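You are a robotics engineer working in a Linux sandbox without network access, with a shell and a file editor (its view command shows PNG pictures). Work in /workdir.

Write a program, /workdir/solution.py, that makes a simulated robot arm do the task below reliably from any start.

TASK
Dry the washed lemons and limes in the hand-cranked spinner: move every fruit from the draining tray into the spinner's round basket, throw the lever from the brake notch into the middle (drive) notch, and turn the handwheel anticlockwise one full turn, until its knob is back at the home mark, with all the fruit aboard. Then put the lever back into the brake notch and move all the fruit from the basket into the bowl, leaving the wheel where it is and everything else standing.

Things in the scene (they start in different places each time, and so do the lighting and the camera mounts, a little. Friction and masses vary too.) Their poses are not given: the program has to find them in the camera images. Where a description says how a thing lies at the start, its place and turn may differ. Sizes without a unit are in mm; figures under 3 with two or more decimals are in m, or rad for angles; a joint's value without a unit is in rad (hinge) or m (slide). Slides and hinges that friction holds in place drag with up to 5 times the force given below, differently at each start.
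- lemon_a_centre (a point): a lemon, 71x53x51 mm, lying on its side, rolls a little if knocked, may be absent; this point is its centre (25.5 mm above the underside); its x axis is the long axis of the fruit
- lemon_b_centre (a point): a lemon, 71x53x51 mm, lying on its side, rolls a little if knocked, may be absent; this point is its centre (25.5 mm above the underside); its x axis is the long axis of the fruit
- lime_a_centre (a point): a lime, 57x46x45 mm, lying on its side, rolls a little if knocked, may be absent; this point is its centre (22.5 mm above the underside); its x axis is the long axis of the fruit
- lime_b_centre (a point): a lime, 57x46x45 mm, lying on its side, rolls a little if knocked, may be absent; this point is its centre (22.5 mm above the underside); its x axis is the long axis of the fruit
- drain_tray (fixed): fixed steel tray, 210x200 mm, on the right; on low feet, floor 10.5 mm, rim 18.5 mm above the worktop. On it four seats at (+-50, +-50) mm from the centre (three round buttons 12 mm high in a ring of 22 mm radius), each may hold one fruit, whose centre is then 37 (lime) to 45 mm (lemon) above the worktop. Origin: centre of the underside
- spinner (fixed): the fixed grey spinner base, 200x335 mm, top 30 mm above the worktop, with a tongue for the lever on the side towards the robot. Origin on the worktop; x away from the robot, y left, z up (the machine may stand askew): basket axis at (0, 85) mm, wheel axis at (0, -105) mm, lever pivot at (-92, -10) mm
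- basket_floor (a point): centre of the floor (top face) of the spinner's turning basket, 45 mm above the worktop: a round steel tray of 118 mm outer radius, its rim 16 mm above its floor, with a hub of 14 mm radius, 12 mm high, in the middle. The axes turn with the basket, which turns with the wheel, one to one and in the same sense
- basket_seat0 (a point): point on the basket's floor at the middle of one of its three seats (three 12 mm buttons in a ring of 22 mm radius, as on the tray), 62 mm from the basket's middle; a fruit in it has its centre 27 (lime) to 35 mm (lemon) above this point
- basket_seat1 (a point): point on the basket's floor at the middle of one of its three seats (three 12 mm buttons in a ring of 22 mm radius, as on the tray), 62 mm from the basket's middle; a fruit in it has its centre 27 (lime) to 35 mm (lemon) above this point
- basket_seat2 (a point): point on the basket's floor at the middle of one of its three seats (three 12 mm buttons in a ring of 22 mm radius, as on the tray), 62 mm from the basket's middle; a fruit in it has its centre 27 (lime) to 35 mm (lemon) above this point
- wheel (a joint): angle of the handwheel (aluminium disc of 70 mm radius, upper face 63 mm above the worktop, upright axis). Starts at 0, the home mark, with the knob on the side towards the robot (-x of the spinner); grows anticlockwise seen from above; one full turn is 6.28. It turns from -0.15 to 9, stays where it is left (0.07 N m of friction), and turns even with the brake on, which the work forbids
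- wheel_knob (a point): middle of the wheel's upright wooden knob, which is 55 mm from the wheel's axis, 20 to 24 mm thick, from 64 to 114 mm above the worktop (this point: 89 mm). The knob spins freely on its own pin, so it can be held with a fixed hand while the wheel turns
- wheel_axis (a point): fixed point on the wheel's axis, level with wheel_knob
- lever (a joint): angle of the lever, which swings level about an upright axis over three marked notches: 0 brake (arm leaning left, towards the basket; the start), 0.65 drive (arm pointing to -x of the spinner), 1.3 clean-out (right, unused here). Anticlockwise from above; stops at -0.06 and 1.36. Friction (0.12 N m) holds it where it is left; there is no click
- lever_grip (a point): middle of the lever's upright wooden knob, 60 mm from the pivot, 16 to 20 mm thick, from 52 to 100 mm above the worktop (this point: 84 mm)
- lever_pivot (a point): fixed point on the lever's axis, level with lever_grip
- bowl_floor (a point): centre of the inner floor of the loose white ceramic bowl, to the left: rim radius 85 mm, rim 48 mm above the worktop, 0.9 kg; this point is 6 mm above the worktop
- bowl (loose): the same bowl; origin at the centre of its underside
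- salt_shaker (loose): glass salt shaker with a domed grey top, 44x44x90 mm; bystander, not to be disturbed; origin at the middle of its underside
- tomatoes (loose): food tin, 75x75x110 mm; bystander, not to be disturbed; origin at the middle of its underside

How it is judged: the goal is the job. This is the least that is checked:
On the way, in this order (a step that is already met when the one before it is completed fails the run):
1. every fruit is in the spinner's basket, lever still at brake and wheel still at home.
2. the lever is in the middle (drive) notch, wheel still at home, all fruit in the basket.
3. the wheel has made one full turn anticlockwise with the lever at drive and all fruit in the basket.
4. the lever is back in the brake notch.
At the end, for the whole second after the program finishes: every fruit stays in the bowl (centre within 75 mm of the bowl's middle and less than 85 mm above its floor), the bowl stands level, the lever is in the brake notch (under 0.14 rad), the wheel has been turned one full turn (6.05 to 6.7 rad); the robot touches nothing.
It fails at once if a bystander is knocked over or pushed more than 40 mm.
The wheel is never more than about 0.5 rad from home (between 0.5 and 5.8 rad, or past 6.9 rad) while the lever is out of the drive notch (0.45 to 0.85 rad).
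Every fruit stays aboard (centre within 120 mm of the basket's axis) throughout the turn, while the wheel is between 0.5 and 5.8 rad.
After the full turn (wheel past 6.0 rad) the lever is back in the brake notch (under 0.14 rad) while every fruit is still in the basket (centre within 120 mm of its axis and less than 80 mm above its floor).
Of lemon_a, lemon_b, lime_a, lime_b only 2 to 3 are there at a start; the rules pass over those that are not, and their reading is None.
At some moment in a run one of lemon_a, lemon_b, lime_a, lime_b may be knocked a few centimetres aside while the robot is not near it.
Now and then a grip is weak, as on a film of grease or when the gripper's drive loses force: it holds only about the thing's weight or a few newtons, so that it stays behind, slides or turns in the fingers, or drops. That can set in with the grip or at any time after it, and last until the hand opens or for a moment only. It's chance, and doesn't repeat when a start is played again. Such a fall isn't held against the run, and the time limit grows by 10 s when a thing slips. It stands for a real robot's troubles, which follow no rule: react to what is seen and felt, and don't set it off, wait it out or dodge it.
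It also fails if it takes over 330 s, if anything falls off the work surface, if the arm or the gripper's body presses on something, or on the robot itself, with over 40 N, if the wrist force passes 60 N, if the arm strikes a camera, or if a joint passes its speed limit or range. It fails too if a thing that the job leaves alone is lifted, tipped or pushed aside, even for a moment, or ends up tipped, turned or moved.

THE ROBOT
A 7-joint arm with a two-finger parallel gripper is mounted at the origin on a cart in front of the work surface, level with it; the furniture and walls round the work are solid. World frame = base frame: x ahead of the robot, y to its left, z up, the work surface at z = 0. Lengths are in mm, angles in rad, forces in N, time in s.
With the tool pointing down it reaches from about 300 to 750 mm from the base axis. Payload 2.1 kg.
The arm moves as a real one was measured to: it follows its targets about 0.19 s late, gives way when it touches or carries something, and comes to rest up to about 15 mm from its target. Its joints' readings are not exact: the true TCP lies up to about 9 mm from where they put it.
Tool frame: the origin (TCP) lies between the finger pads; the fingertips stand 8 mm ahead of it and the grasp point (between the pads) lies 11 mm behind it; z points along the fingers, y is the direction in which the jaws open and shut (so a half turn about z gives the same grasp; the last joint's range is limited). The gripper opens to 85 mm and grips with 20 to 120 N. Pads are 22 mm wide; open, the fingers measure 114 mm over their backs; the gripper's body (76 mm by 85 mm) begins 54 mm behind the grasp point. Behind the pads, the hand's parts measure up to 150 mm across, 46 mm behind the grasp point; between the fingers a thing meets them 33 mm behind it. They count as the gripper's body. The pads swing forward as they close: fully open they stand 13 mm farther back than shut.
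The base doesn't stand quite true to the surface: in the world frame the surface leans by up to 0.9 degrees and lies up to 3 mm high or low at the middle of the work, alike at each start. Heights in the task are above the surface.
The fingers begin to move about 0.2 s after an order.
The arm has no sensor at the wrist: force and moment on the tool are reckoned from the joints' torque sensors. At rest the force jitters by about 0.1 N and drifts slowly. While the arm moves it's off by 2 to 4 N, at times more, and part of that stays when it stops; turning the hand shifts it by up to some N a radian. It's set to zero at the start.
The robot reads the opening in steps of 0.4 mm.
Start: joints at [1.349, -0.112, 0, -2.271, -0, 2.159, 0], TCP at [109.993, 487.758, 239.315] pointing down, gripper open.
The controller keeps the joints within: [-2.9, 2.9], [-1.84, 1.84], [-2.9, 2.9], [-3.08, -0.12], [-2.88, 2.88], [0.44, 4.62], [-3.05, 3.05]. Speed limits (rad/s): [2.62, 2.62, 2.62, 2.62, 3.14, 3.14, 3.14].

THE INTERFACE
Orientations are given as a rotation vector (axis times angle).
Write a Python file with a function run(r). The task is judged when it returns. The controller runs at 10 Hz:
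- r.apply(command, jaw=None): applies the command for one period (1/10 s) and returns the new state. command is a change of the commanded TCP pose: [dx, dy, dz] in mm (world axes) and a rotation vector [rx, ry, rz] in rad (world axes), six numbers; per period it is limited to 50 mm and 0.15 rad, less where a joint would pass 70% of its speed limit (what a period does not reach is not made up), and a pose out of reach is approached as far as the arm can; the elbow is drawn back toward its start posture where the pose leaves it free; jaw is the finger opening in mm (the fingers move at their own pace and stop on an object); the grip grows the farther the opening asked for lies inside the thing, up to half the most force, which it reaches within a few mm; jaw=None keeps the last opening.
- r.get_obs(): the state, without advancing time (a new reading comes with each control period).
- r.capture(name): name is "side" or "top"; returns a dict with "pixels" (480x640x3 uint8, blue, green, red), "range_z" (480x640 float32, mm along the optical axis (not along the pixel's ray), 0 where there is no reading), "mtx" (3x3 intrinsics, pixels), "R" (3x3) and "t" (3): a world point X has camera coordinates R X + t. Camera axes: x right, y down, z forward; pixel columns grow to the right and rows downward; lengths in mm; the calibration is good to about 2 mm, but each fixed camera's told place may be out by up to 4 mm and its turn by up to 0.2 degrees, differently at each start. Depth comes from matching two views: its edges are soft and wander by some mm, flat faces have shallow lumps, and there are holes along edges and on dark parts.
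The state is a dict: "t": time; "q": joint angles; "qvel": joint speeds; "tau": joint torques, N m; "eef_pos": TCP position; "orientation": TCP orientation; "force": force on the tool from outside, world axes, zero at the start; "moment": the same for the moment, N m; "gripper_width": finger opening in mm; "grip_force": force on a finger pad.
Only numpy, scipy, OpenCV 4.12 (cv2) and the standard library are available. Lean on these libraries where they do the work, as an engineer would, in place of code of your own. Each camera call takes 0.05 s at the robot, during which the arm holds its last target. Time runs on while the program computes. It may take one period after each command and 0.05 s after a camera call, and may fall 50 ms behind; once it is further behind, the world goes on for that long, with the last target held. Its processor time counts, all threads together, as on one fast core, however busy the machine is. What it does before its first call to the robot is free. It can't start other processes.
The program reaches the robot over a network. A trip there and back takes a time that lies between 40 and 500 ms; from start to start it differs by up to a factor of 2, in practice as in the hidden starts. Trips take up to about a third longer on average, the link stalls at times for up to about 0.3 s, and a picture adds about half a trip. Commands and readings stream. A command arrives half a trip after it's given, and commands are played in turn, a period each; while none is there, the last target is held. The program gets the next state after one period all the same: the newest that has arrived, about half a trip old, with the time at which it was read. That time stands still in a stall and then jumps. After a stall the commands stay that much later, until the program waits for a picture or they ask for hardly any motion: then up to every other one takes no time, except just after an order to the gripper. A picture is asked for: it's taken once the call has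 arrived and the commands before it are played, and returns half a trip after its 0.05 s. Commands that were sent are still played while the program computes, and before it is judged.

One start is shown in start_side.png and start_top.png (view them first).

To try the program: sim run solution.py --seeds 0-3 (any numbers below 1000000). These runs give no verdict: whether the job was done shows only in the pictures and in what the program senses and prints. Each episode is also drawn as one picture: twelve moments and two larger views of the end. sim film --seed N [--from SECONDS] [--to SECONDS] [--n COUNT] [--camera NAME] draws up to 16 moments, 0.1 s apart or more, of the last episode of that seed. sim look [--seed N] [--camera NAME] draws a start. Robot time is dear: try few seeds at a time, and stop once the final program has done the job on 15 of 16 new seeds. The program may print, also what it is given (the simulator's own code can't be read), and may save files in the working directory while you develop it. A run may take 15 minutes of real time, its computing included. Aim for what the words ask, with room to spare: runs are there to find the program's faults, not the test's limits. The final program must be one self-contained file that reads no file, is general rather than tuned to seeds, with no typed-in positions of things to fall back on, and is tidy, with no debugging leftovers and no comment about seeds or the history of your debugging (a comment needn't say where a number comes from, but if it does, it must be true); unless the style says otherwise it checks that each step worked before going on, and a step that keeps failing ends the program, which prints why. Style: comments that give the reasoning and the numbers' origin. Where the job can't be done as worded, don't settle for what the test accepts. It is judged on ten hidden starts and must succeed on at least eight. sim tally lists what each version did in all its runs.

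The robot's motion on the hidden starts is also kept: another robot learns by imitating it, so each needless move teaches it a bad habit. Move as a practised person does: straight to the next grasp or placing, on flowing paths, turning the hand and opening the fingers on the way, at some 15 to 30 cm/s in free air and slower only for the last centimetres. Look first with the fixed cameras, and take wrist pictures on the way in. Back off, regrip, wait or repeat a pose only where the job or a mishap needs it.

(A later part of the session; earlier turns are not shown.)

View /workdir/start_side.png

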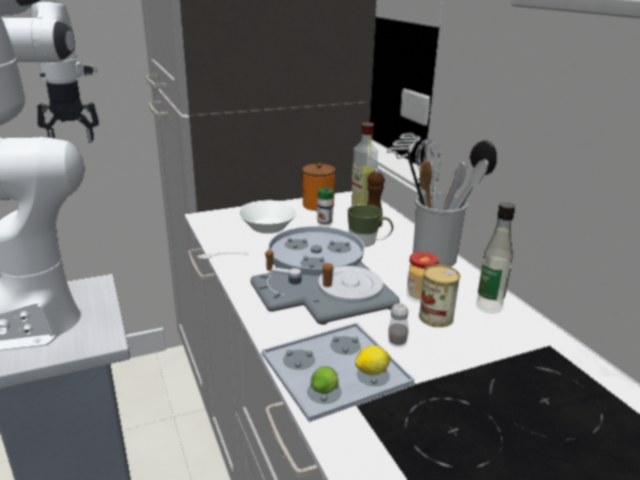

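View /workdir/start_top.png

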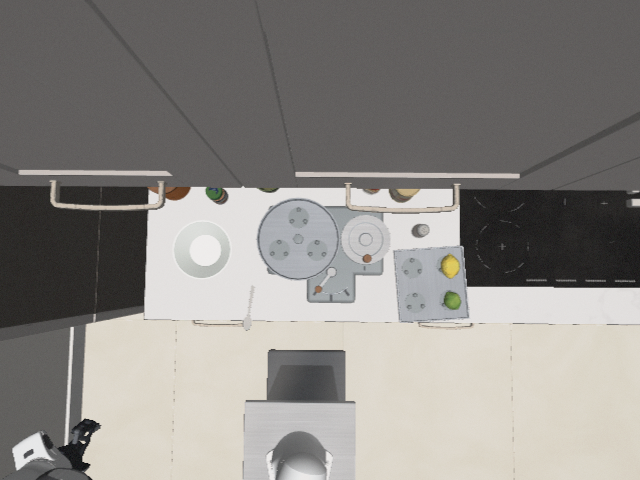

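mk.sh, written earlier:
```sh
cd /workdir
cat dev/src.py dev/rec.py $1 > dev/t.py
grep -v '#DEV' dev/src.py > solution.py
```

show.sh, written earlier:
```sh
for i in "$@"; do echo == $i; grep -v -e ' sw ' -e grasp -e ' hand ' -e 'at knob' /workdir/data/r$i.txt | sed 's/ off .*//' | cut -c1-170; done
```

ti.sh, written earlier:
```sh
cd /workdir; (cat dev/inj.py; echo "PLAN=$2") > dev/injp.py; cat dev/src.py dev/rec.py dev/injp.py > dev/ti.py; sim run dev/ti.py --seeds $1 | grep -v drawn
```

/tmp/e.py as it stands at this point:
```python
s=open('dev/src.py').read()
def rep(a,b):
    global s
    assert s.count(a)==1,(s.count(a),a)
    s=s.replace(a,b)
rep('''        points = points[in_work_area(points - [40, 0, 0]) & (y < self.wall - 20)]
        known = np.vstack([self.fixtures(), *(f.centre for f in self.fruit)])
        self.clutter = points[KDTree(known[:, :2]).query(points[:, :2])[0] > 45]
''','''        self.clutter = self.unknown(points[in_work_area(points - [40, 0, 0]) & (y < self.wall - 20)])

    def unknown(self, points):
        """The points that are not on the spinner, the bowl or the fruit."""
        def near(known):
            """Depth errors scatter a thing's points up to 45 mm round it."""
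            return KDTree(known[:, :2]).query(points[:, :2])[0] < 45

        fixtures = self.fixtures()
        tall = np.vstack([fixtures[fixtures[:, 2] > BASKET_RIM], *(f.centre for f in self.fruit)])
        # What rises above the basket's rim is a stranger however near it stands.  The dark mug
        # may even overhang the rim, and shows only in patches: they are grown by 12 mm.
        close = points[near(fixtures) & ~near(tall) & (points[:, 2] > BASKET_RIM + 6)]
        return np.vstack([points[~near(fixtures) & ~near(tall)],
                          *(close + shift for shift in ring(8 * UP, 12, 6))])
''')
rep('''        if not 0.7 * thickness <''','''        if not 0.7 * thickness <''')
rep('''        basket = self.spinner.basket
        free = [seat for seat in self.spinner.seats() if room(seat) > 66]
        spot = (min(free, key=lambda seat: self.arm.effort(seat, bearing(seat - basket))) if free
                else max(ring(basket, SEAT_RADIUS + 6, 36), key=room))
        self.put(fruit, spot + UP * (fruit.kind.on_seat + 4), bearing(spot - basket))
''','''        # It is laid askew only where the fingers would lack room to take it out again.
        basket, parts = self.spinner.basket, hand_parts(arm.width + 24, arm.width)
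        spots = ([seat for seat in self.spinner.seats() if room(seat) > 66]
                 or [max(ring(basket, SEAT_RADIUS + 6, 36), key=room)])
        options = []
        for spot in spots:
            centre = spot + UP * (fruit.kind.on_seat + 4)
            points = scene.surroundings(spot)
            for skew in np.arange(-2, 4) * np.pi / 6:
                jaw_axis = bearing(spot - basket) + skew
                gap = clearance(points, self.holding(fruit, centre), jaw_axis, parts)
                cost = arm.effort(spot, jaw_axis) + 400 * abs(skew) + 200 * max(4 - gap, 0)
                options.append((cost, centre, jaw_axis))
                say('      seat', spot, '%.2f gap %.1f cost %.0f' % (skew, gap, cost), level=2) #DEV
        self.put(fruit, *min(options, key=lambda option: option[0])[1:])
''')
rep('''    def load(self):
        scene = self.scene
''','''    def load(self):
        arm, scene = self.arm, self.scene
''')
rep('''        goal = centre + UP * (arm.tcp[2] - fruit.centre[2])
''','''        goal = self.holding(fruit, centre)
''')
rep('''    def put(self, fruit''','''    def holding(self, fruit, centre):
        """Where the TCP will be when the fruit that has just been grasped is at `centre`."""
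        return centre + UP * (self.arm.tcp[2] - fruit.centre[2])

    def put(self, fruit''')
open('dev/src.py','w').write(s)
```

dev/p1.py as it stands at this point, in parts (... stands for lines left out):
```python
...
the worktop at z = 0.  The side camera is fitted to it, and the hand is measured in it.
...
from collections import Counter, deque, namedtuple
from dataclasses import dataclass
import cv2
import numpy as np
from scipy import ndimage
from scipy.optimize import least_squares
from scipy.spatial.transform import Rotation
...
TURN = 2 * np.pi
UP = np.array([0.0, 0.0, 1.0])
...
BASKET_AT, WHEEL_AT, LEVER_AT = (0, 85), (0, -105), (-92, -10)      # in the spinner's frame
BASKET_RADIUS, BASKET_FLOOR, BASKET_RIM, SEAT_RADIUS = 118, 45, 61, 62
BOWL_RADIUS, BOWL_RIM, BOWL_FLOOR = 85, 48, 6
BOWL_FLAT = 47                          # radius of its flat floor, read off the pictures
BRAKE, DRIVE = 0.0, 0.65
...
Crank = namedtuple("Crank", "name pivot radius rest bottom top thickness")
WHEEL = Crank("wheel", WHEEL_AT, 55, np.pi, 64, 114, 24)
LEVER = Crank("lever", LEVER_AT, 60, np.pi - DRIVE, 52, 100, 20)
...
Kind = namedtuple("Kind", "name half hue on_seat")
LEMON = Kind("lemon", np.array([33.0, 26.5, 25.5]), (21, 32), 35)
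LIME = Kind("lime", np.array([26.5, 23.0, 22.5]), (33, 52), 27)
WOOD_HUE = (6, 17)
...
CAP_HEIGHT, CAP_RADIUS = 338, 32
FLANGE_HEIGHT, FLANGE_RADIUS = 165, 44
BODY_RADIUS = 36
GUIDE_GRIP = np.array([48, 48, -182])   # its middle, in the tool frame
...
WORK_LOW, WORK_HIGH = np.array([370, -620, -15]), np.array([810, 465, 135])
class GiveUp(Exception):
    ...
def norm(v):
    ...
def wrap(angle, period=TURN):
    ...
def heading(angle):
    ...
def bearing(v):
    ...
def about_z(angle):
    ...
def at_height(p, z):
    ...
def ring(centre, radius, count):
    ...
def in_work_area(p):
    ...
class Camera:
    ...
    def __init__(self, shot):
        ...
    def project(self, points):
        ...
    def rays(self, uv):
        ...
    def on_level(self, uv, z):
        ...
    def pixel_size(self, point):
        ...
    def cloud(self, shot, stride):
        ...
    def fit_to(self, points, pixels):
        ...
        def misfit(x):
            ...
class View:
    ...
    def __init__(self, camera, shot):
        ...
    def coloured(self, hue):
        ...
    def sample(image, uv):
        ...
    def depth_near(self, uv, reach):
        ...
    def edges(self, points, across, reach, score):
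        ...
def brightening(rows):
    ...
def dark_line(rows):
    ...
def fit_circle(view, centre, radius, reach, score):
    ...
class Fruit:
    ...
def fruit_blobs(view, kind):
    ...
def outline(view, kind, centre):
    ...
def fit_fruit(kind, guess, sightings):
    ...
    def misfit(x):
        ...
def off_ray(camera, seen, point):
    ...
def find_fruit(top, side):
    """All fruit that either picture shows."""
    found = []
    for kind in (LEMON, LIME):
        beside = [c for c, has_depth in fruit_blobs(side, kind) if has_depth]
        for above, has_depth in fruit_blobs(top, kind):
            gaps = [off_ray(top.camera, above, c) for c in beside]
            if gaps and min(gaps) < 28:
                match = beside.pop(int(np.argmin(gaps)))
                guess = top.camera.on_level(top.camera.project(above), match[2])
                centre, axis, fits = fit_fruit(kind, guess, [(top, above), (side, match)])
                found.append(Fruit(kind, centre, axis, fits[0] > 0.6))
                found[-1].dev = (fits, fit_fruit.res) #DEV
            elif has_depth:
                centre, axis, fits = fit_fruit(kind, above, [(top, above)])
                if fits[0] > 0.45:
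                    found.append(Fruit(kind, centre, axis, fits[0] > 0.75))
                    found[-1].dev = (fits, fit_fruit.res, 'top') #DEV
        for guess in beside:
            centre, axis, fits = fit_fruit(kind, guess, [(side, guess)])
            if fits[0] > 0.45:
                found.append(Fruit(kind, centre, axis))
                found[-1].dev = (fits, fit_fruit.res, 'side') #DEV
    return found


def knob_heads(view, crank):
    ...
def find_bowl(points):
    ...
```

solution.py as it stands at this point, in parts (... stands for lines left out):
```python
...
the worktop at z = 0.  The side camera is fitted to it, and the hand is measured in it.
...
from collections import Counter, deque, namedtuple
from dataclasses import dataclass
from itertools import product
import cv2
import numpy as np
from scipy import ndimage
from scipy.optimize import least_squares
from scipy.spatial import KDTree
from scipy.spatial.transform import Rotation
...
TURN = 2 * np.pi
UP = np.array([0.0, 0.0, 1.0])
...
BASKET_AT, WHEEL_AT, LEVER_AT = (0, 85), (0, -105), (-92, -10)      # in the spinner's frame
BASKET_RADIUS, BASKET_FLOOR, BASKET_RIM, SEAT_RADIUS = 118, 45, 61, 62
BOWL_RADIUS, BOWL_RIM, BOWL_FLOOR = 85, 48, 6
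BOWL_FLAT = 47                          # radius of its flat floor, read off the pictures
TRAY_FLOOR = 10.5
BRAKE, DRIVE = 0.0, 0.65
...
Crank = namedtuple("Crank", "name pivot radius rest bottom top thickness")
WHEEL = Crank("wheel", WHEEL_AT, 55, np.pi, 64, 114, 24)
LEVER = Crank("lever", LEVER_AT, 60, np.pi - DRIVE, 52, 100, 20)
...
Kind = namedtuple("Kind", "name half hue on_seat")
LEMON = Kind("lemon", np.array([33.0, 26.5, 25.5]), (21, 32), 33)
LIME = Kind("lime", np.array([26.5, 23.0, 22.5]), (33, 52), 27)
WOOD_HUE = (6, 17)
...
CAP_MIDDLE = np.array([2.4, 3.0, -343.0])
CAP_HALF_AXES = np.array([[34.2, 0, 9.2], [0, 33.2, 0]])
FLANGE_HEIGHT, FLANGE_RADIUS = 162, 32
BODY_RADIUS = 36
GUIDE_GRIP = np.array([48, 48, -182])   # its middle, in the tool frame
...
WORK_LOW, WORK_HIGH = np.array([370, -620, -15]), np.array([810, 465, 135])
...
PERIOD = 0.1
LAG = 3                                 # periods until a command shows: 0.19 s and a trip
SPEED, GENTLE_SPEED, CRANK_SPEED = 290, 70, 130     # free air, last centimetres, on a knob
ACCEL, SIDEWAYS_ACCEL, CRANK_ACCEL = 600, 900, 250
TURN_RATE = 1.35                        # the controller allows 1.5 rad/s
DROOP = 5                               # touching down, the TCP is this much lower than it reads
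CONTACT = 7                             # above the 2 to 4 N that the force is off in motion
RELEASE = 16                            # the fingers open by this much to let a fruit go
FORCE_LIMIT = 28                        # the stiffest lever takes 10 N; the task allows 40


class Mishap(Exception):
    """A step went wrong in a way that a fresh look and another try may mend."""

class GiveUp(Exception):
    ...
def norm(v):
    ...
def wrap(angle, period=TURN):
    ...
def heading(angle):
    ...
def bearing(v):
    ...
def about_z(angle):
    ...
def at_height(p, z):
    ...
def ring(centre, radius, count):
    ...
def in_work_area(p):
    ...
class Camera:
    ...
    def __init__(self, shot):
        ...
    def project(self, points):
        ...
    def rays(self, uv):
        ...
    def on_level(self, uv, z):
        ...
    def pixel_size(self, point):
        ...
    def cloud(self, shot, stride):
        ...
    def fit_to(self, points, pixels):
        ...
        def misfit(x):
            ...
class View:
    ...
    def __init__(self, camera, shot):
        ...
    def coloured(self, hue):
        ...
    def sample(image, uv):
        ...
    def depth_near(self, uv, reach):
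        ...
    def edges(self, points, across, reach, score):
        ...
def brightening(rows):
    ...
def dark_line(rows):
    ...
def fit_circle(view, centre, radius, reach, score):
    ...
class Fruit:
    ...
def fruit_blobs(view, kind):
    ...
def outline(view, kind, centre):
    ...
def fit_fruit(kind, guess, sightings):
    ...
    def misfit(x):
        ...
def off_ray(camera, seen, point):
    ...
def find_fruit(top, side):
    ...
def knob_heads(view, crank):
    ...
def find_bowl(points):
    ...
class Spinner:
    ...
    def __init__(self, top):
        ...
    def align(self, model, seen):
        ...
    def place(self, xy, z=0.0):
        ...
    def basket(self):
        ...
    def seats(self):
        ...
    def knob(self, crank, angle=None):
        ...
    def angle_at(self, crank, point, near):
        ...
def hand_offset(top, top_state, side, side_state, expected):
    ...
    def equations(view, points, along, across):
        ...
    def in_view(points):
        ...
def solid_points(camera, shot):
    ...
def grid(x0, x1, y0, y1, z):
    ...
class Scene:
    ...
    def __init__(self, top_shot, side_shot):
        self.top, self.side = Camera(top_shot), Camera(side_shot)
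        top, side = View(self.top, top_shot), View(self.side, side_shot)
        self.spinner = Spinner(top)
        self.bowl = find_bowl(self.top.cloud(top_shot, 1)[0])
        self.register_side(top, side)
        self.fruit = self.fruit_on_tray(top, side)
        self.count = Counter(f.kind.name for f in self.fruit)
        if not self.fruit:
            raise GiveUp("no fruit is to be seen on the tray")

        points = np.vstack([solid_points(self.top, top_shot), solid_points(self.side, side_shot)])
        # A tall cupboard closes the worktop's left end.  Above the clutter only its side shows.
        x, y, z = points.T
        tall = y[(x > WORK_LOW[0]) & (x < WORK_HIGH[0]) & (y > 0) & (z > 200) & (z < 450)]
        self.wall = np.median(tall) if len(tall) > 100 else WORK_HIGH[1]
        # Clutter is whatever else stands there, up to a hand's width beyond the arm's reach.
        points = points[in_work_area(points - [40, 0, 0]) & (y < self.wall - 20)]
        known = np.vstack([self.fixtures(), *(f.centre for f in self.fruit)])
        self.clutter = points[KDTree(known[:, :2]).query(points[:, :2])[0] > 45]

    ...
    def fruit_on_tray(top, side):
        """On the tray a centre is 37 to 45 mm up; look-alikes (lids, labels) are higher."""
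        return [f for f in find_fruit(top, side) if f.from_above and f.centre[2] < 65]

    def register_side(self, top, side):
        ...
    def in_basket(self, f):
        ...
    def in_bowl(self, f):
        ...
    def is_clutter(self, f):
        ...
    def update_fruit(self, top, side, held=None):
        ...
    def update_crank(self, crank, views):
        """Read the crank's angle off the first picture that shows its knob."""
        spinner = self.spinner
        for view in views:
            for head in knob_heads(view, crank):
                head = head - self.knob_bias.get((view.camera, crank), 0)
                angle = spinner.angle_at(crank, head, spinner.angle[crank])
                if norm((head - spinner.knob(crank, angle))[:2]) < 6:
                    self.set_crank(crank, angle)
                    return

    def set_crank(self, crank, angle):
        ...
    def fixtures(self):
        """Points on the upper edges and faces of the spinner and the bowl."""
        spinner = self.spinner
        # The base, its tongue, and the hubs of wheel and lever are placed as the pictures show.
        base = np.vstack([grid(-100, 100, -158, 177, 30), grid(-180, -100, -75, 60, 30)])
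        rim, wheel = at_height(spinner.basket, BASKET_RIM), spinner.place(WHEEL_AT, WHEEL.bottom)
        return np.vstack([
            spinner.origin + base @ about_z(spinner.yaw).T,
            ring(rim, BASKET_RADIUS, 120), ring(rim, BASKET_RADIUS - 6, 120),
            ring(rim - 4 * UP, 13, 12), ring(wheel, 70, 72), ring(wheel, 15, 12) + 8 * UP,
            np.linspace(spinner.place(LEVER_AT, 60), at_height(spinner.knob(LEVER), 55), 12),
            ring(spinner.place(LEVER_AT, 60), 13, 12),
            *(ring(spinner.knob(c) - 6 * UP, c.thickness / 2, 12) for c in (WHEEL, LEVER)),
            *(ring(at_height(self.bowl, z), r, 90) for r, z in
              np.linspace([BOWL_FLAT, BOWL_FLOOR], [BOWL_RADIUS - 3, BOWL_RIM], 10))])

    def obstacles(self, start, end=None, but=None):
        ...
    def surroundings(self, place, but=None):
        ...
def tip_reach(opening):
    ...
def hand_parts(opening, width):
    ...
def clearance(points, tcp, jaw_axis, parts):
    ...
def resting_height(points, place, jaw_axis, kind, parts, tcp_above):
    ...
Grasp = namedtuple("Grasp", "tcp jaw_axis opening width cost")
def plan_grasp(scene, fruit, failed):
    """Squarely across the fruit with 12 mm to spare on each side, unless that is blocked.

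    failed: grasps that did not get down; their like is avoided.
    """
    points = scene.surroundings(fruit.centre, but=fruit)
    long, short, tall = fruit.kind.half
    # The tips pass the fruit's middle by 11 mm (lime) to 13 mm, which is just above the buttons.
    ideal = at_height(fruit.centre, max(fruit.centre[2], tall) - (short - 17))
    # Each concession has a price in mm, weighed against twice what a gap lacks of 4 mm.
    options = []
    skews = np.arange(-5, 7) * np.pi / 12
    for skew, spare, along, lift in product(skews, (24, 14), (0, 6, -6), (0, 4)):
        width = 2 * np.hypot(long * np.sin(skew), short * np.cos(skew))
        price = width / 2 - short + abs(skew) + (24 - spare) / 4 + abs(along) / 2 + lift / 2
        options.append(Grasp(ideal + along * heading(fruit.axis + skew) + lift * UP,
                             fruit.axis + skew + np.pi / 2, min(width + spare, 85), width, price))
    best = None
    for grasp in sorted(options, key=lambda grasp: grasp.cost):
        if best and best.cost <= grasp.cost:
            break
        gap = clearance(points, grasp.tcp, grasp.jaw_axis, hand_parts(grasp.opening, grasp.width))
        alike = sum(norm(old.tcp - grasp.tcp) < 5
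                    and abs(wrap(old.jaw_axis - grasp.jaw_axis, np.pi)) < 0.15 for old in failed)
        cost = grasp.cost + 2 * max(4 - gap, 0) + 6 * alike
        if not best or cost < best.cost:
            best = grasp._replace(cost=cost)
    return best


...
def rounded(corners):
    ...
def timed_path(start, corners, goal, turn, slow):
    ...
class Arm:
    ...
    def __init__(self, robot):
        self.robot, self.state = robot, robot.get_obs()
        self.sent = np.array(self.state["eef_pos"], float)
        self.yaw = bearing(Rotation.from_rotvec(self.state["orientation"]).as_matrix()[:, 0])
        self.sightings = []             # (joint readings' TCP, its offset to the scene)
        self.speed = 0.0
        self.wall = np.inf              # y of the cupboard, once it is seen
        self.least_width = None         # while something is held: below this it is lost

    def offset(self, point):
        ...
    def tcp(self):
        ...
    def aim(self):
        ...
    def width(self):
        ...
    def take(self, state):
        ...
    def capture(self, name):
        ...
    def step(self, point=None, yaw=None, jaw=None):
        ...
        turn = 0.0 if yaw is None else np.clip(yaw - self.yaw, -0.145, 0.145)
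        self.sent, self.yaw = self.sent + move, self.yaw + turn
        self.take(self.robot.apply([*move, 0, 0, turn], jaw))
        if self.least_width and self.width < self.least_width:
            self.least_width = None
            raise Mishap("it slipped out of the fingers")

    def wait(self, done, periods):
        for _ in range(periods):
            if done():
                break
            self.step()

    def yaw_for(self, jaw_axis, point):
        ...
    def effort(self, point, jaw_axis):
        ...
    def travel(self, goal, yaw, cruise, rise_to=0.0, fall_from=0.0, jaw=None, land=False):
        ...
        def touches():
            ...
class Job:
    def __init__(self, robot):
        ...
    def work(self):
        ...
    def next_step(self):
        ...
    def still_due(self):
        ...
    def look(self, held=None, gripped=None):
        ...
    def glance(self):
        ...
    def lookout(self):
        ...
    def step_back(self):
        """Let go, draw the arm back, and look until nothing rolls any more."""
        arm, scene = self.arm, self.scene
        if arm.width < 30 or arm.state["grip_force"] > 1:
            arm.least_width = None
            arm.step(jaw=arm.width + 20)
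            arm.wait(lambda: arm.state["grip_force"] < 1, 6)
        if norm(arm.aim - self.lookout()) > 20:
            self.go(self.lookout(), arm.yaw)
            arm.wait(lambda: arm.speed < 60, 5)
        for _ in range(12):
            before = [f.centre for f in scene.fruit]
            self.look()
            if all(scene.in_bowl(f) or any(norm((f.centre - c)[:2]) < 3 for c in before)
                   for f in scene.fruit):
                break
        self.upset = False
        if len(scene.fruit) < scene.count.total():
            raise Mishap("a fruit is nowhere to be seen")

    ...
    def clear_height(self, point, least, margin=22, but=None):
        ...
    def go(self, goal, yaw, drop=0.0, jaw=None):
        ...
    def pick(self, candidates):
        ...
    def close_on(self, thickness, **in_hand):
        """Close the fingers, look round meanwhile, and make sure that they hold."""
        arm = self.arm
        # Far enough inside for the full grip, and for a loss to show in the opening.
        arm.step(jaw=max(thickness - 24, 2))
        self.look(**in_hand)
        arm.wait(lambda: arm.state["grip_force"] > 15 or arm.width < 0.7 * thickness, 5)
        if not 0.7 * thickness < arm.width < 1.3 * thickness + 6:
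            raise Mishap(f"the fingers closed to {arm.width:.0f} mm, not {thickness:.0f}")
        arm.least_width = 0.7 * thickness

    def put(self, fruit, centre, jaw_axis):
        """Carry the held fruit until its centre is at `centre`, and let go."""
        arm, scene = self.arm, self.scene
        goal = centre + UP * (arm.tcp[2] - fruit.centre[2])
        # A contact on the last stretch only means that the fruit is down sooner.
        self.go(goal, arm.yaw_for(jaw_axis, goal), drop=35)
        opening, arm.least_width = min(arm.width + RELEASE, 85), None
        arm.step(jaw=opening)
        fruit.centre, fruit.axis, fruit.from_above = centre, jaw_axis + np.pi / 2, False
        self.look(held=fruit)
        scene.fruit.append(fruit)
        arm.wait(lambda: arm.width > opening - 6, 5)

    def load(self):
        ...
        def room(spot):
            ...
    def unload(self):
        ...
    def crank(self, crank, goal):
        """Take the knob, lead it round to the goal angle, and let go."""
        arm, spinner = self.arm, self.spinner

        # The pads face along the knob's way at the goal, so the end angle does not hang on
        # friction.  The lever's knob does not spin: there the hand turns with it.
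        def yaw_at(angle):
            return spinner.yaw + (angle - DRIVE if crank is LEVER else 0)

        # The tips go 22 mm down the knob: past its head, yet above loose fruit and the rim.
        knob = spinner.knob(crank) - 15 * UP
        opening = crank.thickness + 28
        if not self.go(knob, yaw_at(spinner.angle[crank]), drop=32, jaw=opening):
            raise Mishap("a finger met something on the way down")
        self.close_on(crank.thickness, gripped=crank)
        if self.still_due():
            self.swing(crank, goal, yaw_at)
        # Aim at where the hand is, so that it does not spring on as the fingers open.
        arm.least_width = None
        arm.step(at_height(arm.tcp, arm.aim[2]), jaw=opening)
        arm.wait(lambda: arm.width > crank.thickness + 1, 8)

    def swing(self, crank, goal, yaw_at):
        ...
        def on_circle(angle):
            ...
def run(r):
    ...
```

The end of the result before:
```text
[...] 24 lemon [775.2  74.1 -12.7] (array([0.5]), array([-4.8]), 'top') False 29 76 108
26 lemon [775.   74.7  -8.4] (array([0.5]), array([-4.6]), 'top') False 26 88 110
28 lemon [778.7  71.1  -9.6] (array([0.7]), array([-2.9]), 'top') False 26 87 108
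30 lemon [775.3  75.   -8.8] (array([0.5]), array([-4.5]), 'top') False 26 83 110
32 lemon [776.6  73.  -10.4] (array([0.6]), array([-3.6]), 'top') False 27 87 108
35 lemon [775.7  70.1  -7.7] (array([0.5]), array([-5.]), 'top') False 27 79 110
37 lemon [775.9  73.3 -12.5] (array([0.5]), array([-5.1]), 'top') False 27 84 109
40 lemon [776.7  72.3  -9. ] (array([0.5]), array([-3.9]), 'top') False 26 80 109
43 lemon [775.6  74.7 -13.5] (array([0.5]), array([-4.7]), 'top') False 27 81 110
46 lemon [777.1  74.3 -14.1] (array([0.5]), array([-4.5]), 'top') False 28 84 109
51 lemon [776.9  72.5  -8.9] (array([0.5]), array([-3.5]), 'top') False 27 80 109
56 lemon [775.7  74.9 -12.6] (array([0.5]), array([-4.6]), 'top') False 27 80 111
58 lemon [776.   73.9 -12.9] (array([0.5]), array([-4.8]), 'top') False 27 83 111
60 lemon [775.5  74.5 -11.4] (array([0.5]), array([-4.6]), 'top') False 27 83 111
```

```bash
cd /workdir && cat > /tmp/e.py <<'E'
s=open('dev/src.py').read()
def rep(a,b):
    global s
    assert s.count(a)==1,(s.count(a),a)
    s=s.replace(a,b)
rep('''                found[-1].dev = (fits, fit_fruit.res, 'side') #DEV
    return found
''','''                found[-1].dev = (fits, fit_fruit.res, 'side') #DEV
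    # No centre is under 22 mm up.  The mug's olive floor passes for a lemon sunk in the worktop.
    return [f for f in found if f.centre[2] > 10]
''')
rep('''        """On the tray a centre is 37 to 45 mm up; look-alikes (lids, labels) are higher."""
        return [f for f in find_fruit(top, side) if f.from_above and f.centre[2] < 65]''',
'''        """On the tray a centre is 37 to 45 mm up; look-alikes (lids, labels) are higher."""
        return [f for f in find_fruit(top, side) if f.from_above and 20 < f.centre[2] < 65]''')
rep('''        alike = sum(norm(old.tcp - grasp.tcp) < 5
                    and abs(wrap(old.jaw_axis - grasp.jaw_axis, np.pi)) < 0.15 for old in failed)
        cost = grasp.cost + 2 * max(4 - gap, 0) + 6 * alike
''','''        # An eighth of a turn puts the fingers a pad's width from where one was stopped.
        alike = max((1 - abs(wrap(old.jaw_axis - grasp.jaw_axis, np.pi)) / (TURN / 8)
                     for old in failed[-2:] if norm(old.tcp - grasp.tcp) < 15), default=0)
        cost = grasp.cost + 2 * max(4 - gap, 0) + 10 * max(alike, 0)
''')
rep('''        self.least_width = None         # while something is held: below this it is lost
''','''        self.closed = False             # the last order to the fingers was to grip
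        self.least_width = None         # while something is held: below this it is lost
''')
rep('''    def wait(self, done, periods):''','''    def let_go(self, opening, point=None):
        self.closed, self.least_width = False, None
        self.step(point, jaw=opening)

    def wait(self, done, periods):''')
rep('''        if arm.width < 30 or arm.state["grip_force"] > 1:
            arm.least_width = None
            arm.step(jaw=arm.width + 20)
''','''        if arm.closed:
            arm.let_go(min(arm.width + 20, 85))
''')
rep('''        arm.step(jaw=max(thickness - 24, 2))
''','''        arm.step(jaw=max(thickness - 24, 2))
        arm.closed = True
''')
rep('''        opening, arm.least_width = min(arm.width + RELEASE, 85), None
        arm.step(jaw=opening)
''','''        opening = min(arm.width + RELEASE, 85)
        arm.let_go(opening)
''')
rep('''        arm.least_width = None
        arm.step(at_height(arm.tcp, arm.aim[2]), jaw=opening)
''','''        arm.let_go(opening, at_height(arm.tcp, arm.aim[2]))
''')
open('dev/src.py','w').write(s)
E
python3 /tmp/e.py; sh dev/mk.sh; cat dev/inj.py; awk 'length>100' solution.py; sim run dev/t.py --seeds 119 | grep -v drawn; sh dev/show.sh 15 | cut -c1-170; grep seat data/r15.txt
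```

```text

# fault injection: PLAN maps the number of the grip to the steps after which the hand lets go
_S=dict(n=0,k=None,close=None,left=0,last=85)
def HOOK(rec,c,jaw):
    S=_S
    if jaw is not None:
        if jaw<30 and S['last']>=30: S['n']+=1; S['k']=PLAN.get(S['n']); S['close']=jaw
        else: S['k']=None; S['left']=0
        S['last']=jaw; return c,jaw
    if S['k'] is not None:
        S['k']-=1
        if S['k']<0:
            S['k']=None; S['left']=4 if S['close']>10 else 12; say('!! inject at grip',S['n'],rec.r.get_obs()['t'],rec.r.get_obs()['eef_pos'])
            return c,rec.r.get_obs()['gripper_width']+(10 if S['close']>10 else 55)
    if S['left']:
        S['left']-=1
        if not S['left']: return c,S['close']
    return c,jaw
        self.clutter = self.unknown(points[in_work_area(points - [40, 0, 0]) & (y < self.wall - 20)])
seed 119: ran (70.1 s, 0.3 s of it while the program computed)
  peaks (forces smoothed over 0.04 s; joint_speed as a share of its limit): {'wrist_N': 9.72, 'joint_speed': 0.51}
  printed:
    done
    record 15 end 68.2
1 run
== 15
0.4 load the basket [0.0, 0.0] [('lemon', 528, -414, 43, True), ('lime', 422, -412, 37, True), ('lime', 520, -312, 37, True)]
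   travel 0.43 False [109.9 487.2 233. ] [ 422.3 -412.4   89.4] yaw 1.28 by -0.07 up 89 cruise 109 down 89 40
   look miss [ 1.8 -0.1 -7.3] v 2
   travel 5.9 True [ 422.7 -405.7   89.5] [ 422.3 -412.4   31.4] yaw 1.28 by 0.00 up 0 cruise 0 down 64 9
   look miss [ 1.5 -2.   1.8] v 12
   held [ 1.4 -0.5  0.8] 42.035999999999994 60.01610138628166
      seat [686.1  61.5  45. ] -1.05 gap 9.6 cost 1101
      seat [686.1  61.5  45. ] -0.52 gap 5.4 cost 813
      seat [686.1  61.5  45. ] 0.00 gap -6.1 cost 2595
      seat [686.1  61.5  45. ] 0.52 gap 0.5 cost 1563
      seat [686.1  61.5  45. ] 1.05 gap 9.6 cost 1258
      seat [686.1  61.5  45. ] 1.57 gap 17.2 cost 1389
      seat [602.2 128.5  45. ] -1.05 gap 9.6 cost 1287
      seat [602.2 128.5  45. ] -0.52 gap 9.6 cost 999
      seat [602.2 128.5  45. ] 0.00 gap 9.6 cost 711
      seat [602.2 128.5  45. ] 0.52 gap 9.6 cost 842
      seat [602.2 128.5  45. ] 1.05 gap 9.6 cost 1015
      seat [602.2 128.5  45. ] 1.57 gap 17.2 cost 1303
      seat [586.1  22.3  45. ] -1.05 gap 9.6 cost 910
      seat [586.1  22.3  45. ] -0.52 gap 9.6 cost 779
      seat [586.1  22.3  45. ] 0.00 gap 9.6 cost 763
      seat [586.1  22.3  45. ] 0.52 gap 9.6 cost 894
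      seat [586.1  22.3  45. ] 1.05 gap 9.6 cost 1025
      seat [586.1  22.3  45. ] 1.57 gap 17.2 cost 1155
   travel 8.01 True [ 426.5 -419.2   30.3] [602.2 128.5  70.8] yaw 0.37 by -0.91 up 48 cruise 158 down 106 33
   put [-1.4  2.5  4.3] 40.919999999999995 [-1.3 -3.4  2.7]
   look miss [-0.6  1.4  4.3] v 5
12.3 load the basket [-0.007, 0.013] [('lemon', 527, -414, 43, True), ('lime', 520, -312, 37, True), ('lime', 602, 128, 76, False)]
   travel 12.26 False [606.8 123.6  76.7] [ 520.  -312.2   88.8] yaw 0.05 by -0.33 up 108 cruise 140 down 89 24
   travel 14.93 True [ 523.1 -314.1   88.8] [ 520.  -312.2   30.8] yaw 0.05 by 0.00 up 0 cruise 0 down 64 8
   look miss [-2.5  2.  -0.5] v 2
   held [-2.3  0.8 -0.3] 42.408 60.025808829814196
      seat [686.1  61.4  45. ] -1.05 gap 8.6 cost 879
      seat [686.1  61.4  45. ] -0.52 gap 5.5 cost 748
      seat [686.1  61.4  45. ] 0.00 gap -6.2 cost 2667
      seat [686.1  61.4  45. ] 0.52 gap 0.3 cost 1545
      seat [686.1  61.4  45. ] 1.05 gap 8.6 cost 937
      seat [686.1  61.4  45. ] 1.57 gap 17.1 cost 1068
      seat [586.1  22.3  45. ] -1.05 gap 8.6 cost 969
      seat [586.1  22.3  45. ] -0.52 gap 8.6 cost 740
      seat [586.1  22.3  45. ] 0.00 gap 8.6 cost 452
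      seat [586.1  22.3  45. ] 0.52 gap 8.6 cost 583
      seat [586.1  22.3  45. ] 1.05 gap 8.6 cost 812
      seat [586.1  22.3  45. ] 1.57 gap 17.1 cost 1100
   travel 16.56 True [ 523.2 -315.3   30.9] [586.1  22.3  69.7] yaw -0.67 by -0.72 up 49 cruise 158 down 105 25
   put [0.6 3.9 3.8] 42.408 [-3.5 -3.8  0.3]
   look miss [1.3 3.  0.9] v 1
20.0 load the basket [-0.003, -0.008] [('lemon', 528, -414, 43, True), ('lime', 606, 126, 71, True), ('lime', 586, 22, 76, False)]
   travel 20.0 False [592.1  23.3  70.1] [ 527.5 -413.8   91.3] yaw -1.27 by -0.60 up 108 cruise 140 down 91 24
   travel 22.85 True [ 530.7 -416.2   91.3] [ 527.5 -413.8   33.3] yaw -1.27 by 0.00 up 0 cruise 0 down 66 8
   look miss [-0.4  3.6 -0.8] v 5
   held [-1.4  3.2 -0.8] 49.848 62.063627627212554
      seat [686.2  61.7  45. ] -1.05 gap 12.5 cost 1170
      seat [686.2  61.7  45. ] -0.52 gap 5.0 cost 1039
      seat [686.2  61.7  45. ] 0.00 gap -6.9 cost 2753
      seat [686.2  61.7  45. ] 0.52 gap -3.1 cost 2137
      seat [686.2  61.7  45. ] 1.05 gap 11.5 cost 1013
      seat [686.2  61.7  45. ] 1.57 gap 15.9 cost 1301
   travel 24.5 True [ 529.6 -416.6   33.2] [686.2  61.7  71.7] yaw -0.67 by 0.60 up 51 cruise 134 down 107 29
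   put [-2.9  0.3  3.4] 50.592 [-1.4 -3.3 -0.1]
   look miss [-0.2  0.3 -1.2] v 7
28.2 lever to drive [-0.002, -0.007] [('lime', 588, 21, 75, True), ('lime', 605, 126, 72, True), ('lemon', 686, 62, 82, False)]
   travel 28.23 True [692.8  61.6  71.2] [478.4  33.   85. ] yaw -0.80 by -0.13 up 117 cruise 139 down 117 20
   look miss [ 1.6 -1.9 -0.4] v 2
   closed [ 1.1 -1.6 -0.4] [-7.4 -1.   6. ] 17.483999999999998
33.3 turn the wheel [-0.003, 0.638] [('lemon', 686, 64, 76, True), ('lime', 605, 126, 75, True), ('lime', 588, 21, 74, True)]
   travel 33.33 True [463.7  -1.2  85. ] [ 543.2 -109.3   99. ] yaw -0.14 by -0.05 up 104 cruise 151 down 131 16
   look miss [-0.6 -0.5 -0.7] v 5
   closed [ 0.2 -0.3 -1.1] [-6.9 -3.2  6.9] 21.204
40.7 lever to brake [6.276, 0.639] [('lemon', 685, 63, 76, True), ('lime', 605, 126, 74, True), ('lime', 588, 21, 73, True)]
   travel 40.68 True [ 543.1 -109.    98.5] [460.9  -0.8  85. ] yaw -0.16 by -0.01 up 118 cruise 140 down 117 16
   look miss [ 1.   0.7 -0. ] v 6
   closed [1.3 1.  0.3] [-2.7 -6.1  2.6] 17.483999999999998
45.3 fill the bowl [6.285, 0.013] [('lemon', 685, 64, 76, True), ('lime', 605, 126, 75, True), ('lime', 588, 20, 74, True)]
   travel 45.32 False [477.3  32.4  85.4] [588.2  20.  126.3] yaw -0.93 by -0.11 up 104 cruise 146 down 126 12
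   travel 46.77 True [591.7  20.1 126.3] [588.2  20.   68.3] yaw -0.93 by 0.00 up 0 cruise 0 down 101 8
   look miss [ 1.   1.2 -0.6] v 7
   held [ 0.9  1.4 -0.6] 42.408 60.34530346747488
   travel 48.39 True [591.6  20.2  68.3] [538.  301.2  24.9] yaw -1.05 by -0.12 up 89 cruise 144 down 70 22
   put [-3.3 -1.   3. ] 42.408 [-3.4 -3.9 -1.6]
   look miss [-2.2 -0.3  0.9] v 2
51.5 fill the bowl [6.294, 0.038] [('lemon', 685, 65, 75, True), ('lime', 604, 126, 74, True), ('lime', 538, 301, 32, False)]
   travel 51.47 False [544.  301.6  24.9] [685.2  64.8 124. ] yaw -0.65 by 0.40 up 64 cruise 144 down 124 18
   travel 53.54 True [689.3  65.2 124. ] [685.2  64.8  66. ] yaw -0.65 by 0.00 up 0 cruise 0 down 99 8
   look miss [-0.3 -2.5 -0.7] v 9
   held [-0.3 -2.5 -0.7] 50.592 62.239044327288866
   travel 55.17 True [689.3  65.2  66. ] [509.5 350.6  37.9] yaw -1.05 by -0.40 up 112 cruise 147 down 81 25
   put [-1.   1.6  4. ] 50.592 [-2.1 -2.  -0.4]
   look miss [-0.2  1.2 -2.1] v 2
58.6 fill the bowl [6.273, 0.037] [('lime', 606, 126, 75, True), ('lime', 535, 296, 37, True), ('lemon', 510, 351, 48, False)]
   travel 58.58 False [514.4 353.6  37.9] [605.6 126.  126.6] yaw 0.50 by 1.55 up 84 cruise 147 down 127 21
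   travel 61.14 True [609.2 126.7 126.6] [605.6 126.   68.6] yaw 0.50 by 0.00 up 0 cruise 0 down 102 8
   look miss [ 0.3  2.9 -0.5] v 3
   held [ 0.5  2.8 -0.9] 41.664 60.558881055767415
   travel 62.77 True [609.4 126.7  68.2] [484.  322.   49.4] yaw 0.00 by -0.50 up 89 cruise 111 down 84 20
   put [1.  1.8 4.7] 41.664 [-0.9 -3.  -0.9]
   look miss [ 1.4  1.1 -2. ] v 1
65.6 check the result [6.271, 0.037] [('lemon', 525, 354, 36, True), ('lime', 535, 294, 39, True), ('lime', 484, 322, 56, False)]
   travel 65.64 False [488.8 325.2  49.8] [325. 250. 190.] yaw 0.00 by 0.00 up 89 cruise 190 down 190 15
   look miss [ 5.8 -2.3 -2.4] v 1
>> done
      seat [686.1  61.5  45. ] -1.05 gap 9.6 cost 1101
      seat [686.1  61.5  45. ] -0.52 gap 5.4 cost 813
      seat [686.1  61.5  45. ] 0.00 gap -6.1 cost 2595
      seat [686.1  61.5  45. ] 0.52 gap 0.5 cost 1563
      seat [686.1  61.5  45. ] 1.05 gap 9.6 cost 1258
      seat [686.1  61.5  45. ] 1.57 gap 17.2 cost 1389
      seat [602.2 128.5  45. ] -1.05 gap 9.6 cost 1287
      seat [602.2 128.5  45. ] -0.52 gap 9.6 cost 999
      seat [602.2 128.5  45. ] 0.00 gap 9.6 cost 711
      seat [602.2 128.5  45. ] 0.52 gap 9.6 cost 842
      seat [602.2 128.5  45. ] 1.05 gap 9.6 cost 1015
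      seat [602.2 128.5  45. ] 1.57 gap 17.2 cost 1303
      seat [586.1  22.3  45. ] -1.05 gap 9.6 cost 910
      seat [586.1  22.3  45. ] -0.52 gap 9.6 cost 779
      seat [586.1  22.3  45. ] 0.00 gap 9.6 cost 763
      seat [586.1  22.3  45. ] 0.52 gap 9.6 cost 894
      seat [586.1  22.3  45. ] 1.05 gap 9.6 cost 1025
      seat [586.1  22.3  45. ] 1.57 gap 17.2 cost 1155
      seat [686.1  61.4  45. ] -1.05 gap 8.6 cost 879
      seat [686.1  61.4  45. ] -0.52 gap 5.5 cost 748
      seat [686.1  61.4  45. ] 0.00 gap -6.2 cost 2667
      seat [686.1  61.4  45. ] 0.52 gap 0.3 cost 1545
      seat [686.1  61.4  45. ] 1.05 gap 8.6 cost 937
      seat [686.1  61.4  45. ] 1.57 gap 17.1 cost 1068
      seat [586.1  22.3  45. ] -1.05 gap 8.6 cost 969
      seat [586.1  22.3  45. ] -0.52 gap 8.6 cost 740
      seat [586.1  22.3  45. ] 0.00 gap 8.6 cost 452
      seat [586.1  22.3  45. ] 0.52 gap 8.6 cost 583
      seat [586.1  22.3  45. ] 1.05 gap 8.6 cost 812
      seat [586.1  22.3  45. ] 1.57 gap 17.1 cost 1100
      seat [686.2  61.7  45. ] -1.05 gap 12.5 cost 1170
      seat [686.2  61.7  45. ] -0.52 gap 5.0 cost 1039
      seat [686.2  61.7  45. ] 0.00 gap -6.9 cost 2753
      seat [686.2  61.7  45. ] 0.52 gap -3.1 cost 2137
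      seat [686.2  61.7  45. ] 1.05 gap 11.5 cost 1013
      seat [686.2  61.7  45. ] 1.57 gap 15.9 cost 1301
```

```bash
cd /workdir && python3 - <<'E'
s=open('dev/src.py').read()
a='''        self.clutter = self.unknown(points[in_work_area(points - [40, 0, 0]) & (y < self.wall - 20)])
'''
b='''        points = points[in_work_area(points - [40, 0, 0]) & (y < self.wall - 20)]
        self.clutter = self.unknown(points)
'''
assert a in s
s=s.replace(a,b)
s=s.replace('''                say('      seat', spot, '%.2f gap %.1f cost %.0f' % (skew, gap, cost), level=2) #DEV
''','')
open('dev/src.py','w').write(s)
E
sh dev/mk.sh; sh dev/ti.sh 119 "{5:16, 6:12}"; sh dev/show.sh 16 | cut -c1-170 | sed -n '/lever to drive/,/fill the bowl/p'
```

```text
seed 119: ran (79.42 s, 0.25 s of it while the program computed)
  peaks (forces smoothed over 0.04 s; joint_speed as a share of its limit): {'wrist_N': 7.17, 'joint_speed': 0.56}
  printed:
    turn the wheel: it slipped out of the fingers
    done
    record 16 end 77.5
1 run
28.1 lever to drive [0.007, -0.008] [('lime', 587, 20, 75, True), ('lime', 605, 130, 72, True), ('lemon', 686, 62, 82, False)]
   travel 28.11 True [693.1  62.9  71.7] [478.4  33.   85. ] yaw -0.80 by -0.14 up 117 cruise 139 down 117 20
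   look miss [ 1.7 -1.9 -0.4] v 2
   closed [ 1.  -1.5 -0.3] [-8.9 -2.1  5.6] 17.483999999999998
33.2 turn the wheel [0.007, 0.637] [('lemon', 685, 65, 75, True), ('lime', 605, 130, 74, True), ('lime', 588, 20, 75, True)]
   travel 33.23 True [463.6  -1.1  85. ] [ 543.1 -109.8   99. ] yaw -0.14 by -0.05 up 104 cruise 151 down 131 16
   look miss [-0.6 -0.5 -0.7] v 5
   closed [ 0.3 -0.5 -1.2] [-6.1 -1.7  4.5] 21.204
!! inject at grip 5 37.4083 [ 627.5 -169.9  102.9]
>> turn the wheel: it slipped out of the fingers
39.4 look again [5.993, 0.639] [('lemon', 681, 47, 75, True), ('lime', 623, 133, 74, True), ('lime', 575, 32, 71, True)]
   travel 39.52 False [ 543.2 -109.1   98.4] [ 325.  -109.1  190. ] yaw -0.14 by 0.00 up 118 cruise 190 down 190 15
   look miss [ 7.5  3.  -2.8] v 1
   look miss [ 8.9  3.6 -1.6] v 0
42.4 turn the wheel [3.522, 0.652] [('lemon', 566, 55, 76, True), ('lime', 666, 24, 72, True), ('lime', 642, 131, 76, True)]
   travel 42.44 True [ 328.4 -109.3  191.2] [ 651.  -104.4   99. ] yaw -0.14 by 0.00 up 131 cruise 151 down 131 21
   look miss [-0.2 -0.6 -0.3] v 6
   closed [ 0.2 -0.7 -1.6] [-3.3 -4.4  1.2] 21.204
!! inject at grip 6 46.575 [609.8 -68.2 102.5]
49.6 lever to brake [6.266, 0.639] [('lemon', 685, 63, 76, True), ('lime', 585, 22, 76, True), ('lime', 605, 130, 72, True)]
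   travel 49.56 True [ 546.6 -109.    97.6] [460.9  -0.8  85. ] yaw -0.16 by -0.01 up 118 cruise 140 down 117 16
   look miss [ 1.3 -0.3 -0.1] v 2
   closed [ 1.5 -0.   0. ] [-3.8 -4.1  3.6] 17.483999999999998
54.2 fill the bowl [6.282, 0.015] [('lemon', 687, 66, 75, True), ('lime', 605, 130, 74, True), ('lime', 588, 21, 74, True)]
```

```bash
cd /workdir && cat > /tmp/e.py <<'E'
s=open('dev/src.py').read()
def rep(a,b):
    global s
    assert s.count(a)==1,(s.count(a),a)
    s=s.replace(a,b)
i=s.index('        # Far enough inside for the full grip');j=s.index('    def holding(')
s=s[:i]+'''        for _ in range(3):
            # Far enough inside for the full grip, and for a loss to show in the opening.
            arm.step(jaw=max(thickness - 24, 2))
            arm.closed = True
            self.look(**in_hand)
            arm.wait(lambda: arm.state["grip_force"] > FIRM or arm.width < 0.7 * thickness, 8)
            if not 0.7 * thickness < arm.width < 1.3 * thickness + 6:
                raise Mishap(f"the fingers closed to {arm.width:.0f} mm, not {thickness:.0f}")
            if arm.state["grip_force"] > FIRM:
                arm.least_width = 0.7 * thickness
                return
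            print(f"{self.doing}: the grip feels weak and is taken afresh")
            opening = min(arm.width + RELEASE, 85)
            arm.let_go(opening)
            arm.wait(lambda: arm.width > opening - 6, 8)
        raise Mishap("the grip stays weak")

'''+s[j:]
rep('''RELEASE = 16 ''','''FIRM = 15                               # a sound grip passes this on its way to 60 N
RELEASE = 16 ''')
rep('''        spinner = self.spinner
        for view in views:
''','''        spinner = self.spinner
        # Which turn it is: a knob lost from the hand stays behind, but does not get far ahead.
        near = spinner.angle[crank] - (2 if crank is WHEEL else 0)
        for view in views:
''')
rep("spinner.angle_at(crank, head, spinner.angle[crank])","spinner.angle_at(crank, head, near)")
open('dev/src.py','w').write(s)
E
python3 /tmp/e.py; cat > dev/weak.py <<'E'

_go=Arm.take;_n=[0]
def _take(self,st):
    if not self.closed and _n[0]==1:_n[0]=2
    if self.closed and _n[0]<2:_n[0]=1;st=dict(st,grip_force=min(st['grip_force'],2.0))
    if st['t']>15: raise GiveUp('test over')
    _go(self,st)
Arm.take=_take
E
sh dev/mk.sh dev/weak.py; sim run dev/t.py --seeds 119 | grep -v drawn; sh dev/show.sh 17 | cut -c1-150; sh dev/mk.sh; python3 -m pyflakes solution.py 2>&1 | head; grep -n "say\|\.dev\|DEV\|seed" solution.py; awk 'length>100' solution.py; wc -l solution.py
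```

```text
seed 119: ran (16.97 s, 0.16 s of it while the program computed)
  peaks (forces smoothed over 0.04 s; joint_speed as a share of its limit): {'wrist_N': 7.17, 'joint_speed': 0.36}
  printed:
    load the basket: the grip feels weak and is taken afresh
    stopped: test over
    record 17 end 15.1
1 run
== 17
0.4 load the basket [0.0, 0.0] [('lemon', 528, -414, 43, True), ('lime', 422, -412, 37, True), ('lime', 520, -312, 37, True)]
   travel 0.43 False [109.9 487.2 233. ] [ 422.3 -412.4   89.4] yaw 1.28 by -0.07 up 89 cruise 109 down 89 40
   look miss [ 1.8 -0.1 -7.3] v 2
   travel 5.89 True [ 422.7 -405.8   89.5] [ 422.3 -412.4   31.4] yaw 1.28 by 0.00 up 0 cruise 0 down 64 9
   look miss [ 1.5 -2.   1.8] v 12
>> load the basket: the grip feels weak and is taken afresh
   look miss [ 1.3  0.  -0.8] v 2
   held [ 1.4 -0.4 -0.4] 42.035999999999994 60.13078490272164
   travel 9.93 True [ 426.6 -419.6   30.7] [602.3 128.5  69.6] yaw 0.37 by -0.91 up 49 cruise 158 down 105 33
   put [-2.6  0.7  4. ] 42.035999999999994 [-0.8 -1.1  0.6]
   look miss [-1.3  1.4  0.7] v 2
14.1 load the basket [-0.007, 0.013] [('lemon', 528, -414, 43, True), ('lime', 520, -312, 37, True), ('lime', 602, 129, 76, False)]
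   travel 14.06 False [607.2 123.7  70.9] [ 520.  -312.2   88.7] yaw 0.06 by -0.31 up 108 cruise 140 down 89 24
>> stopped: test over
77:    """The job cannot go on; the message says why."""
1197 solution.py
```

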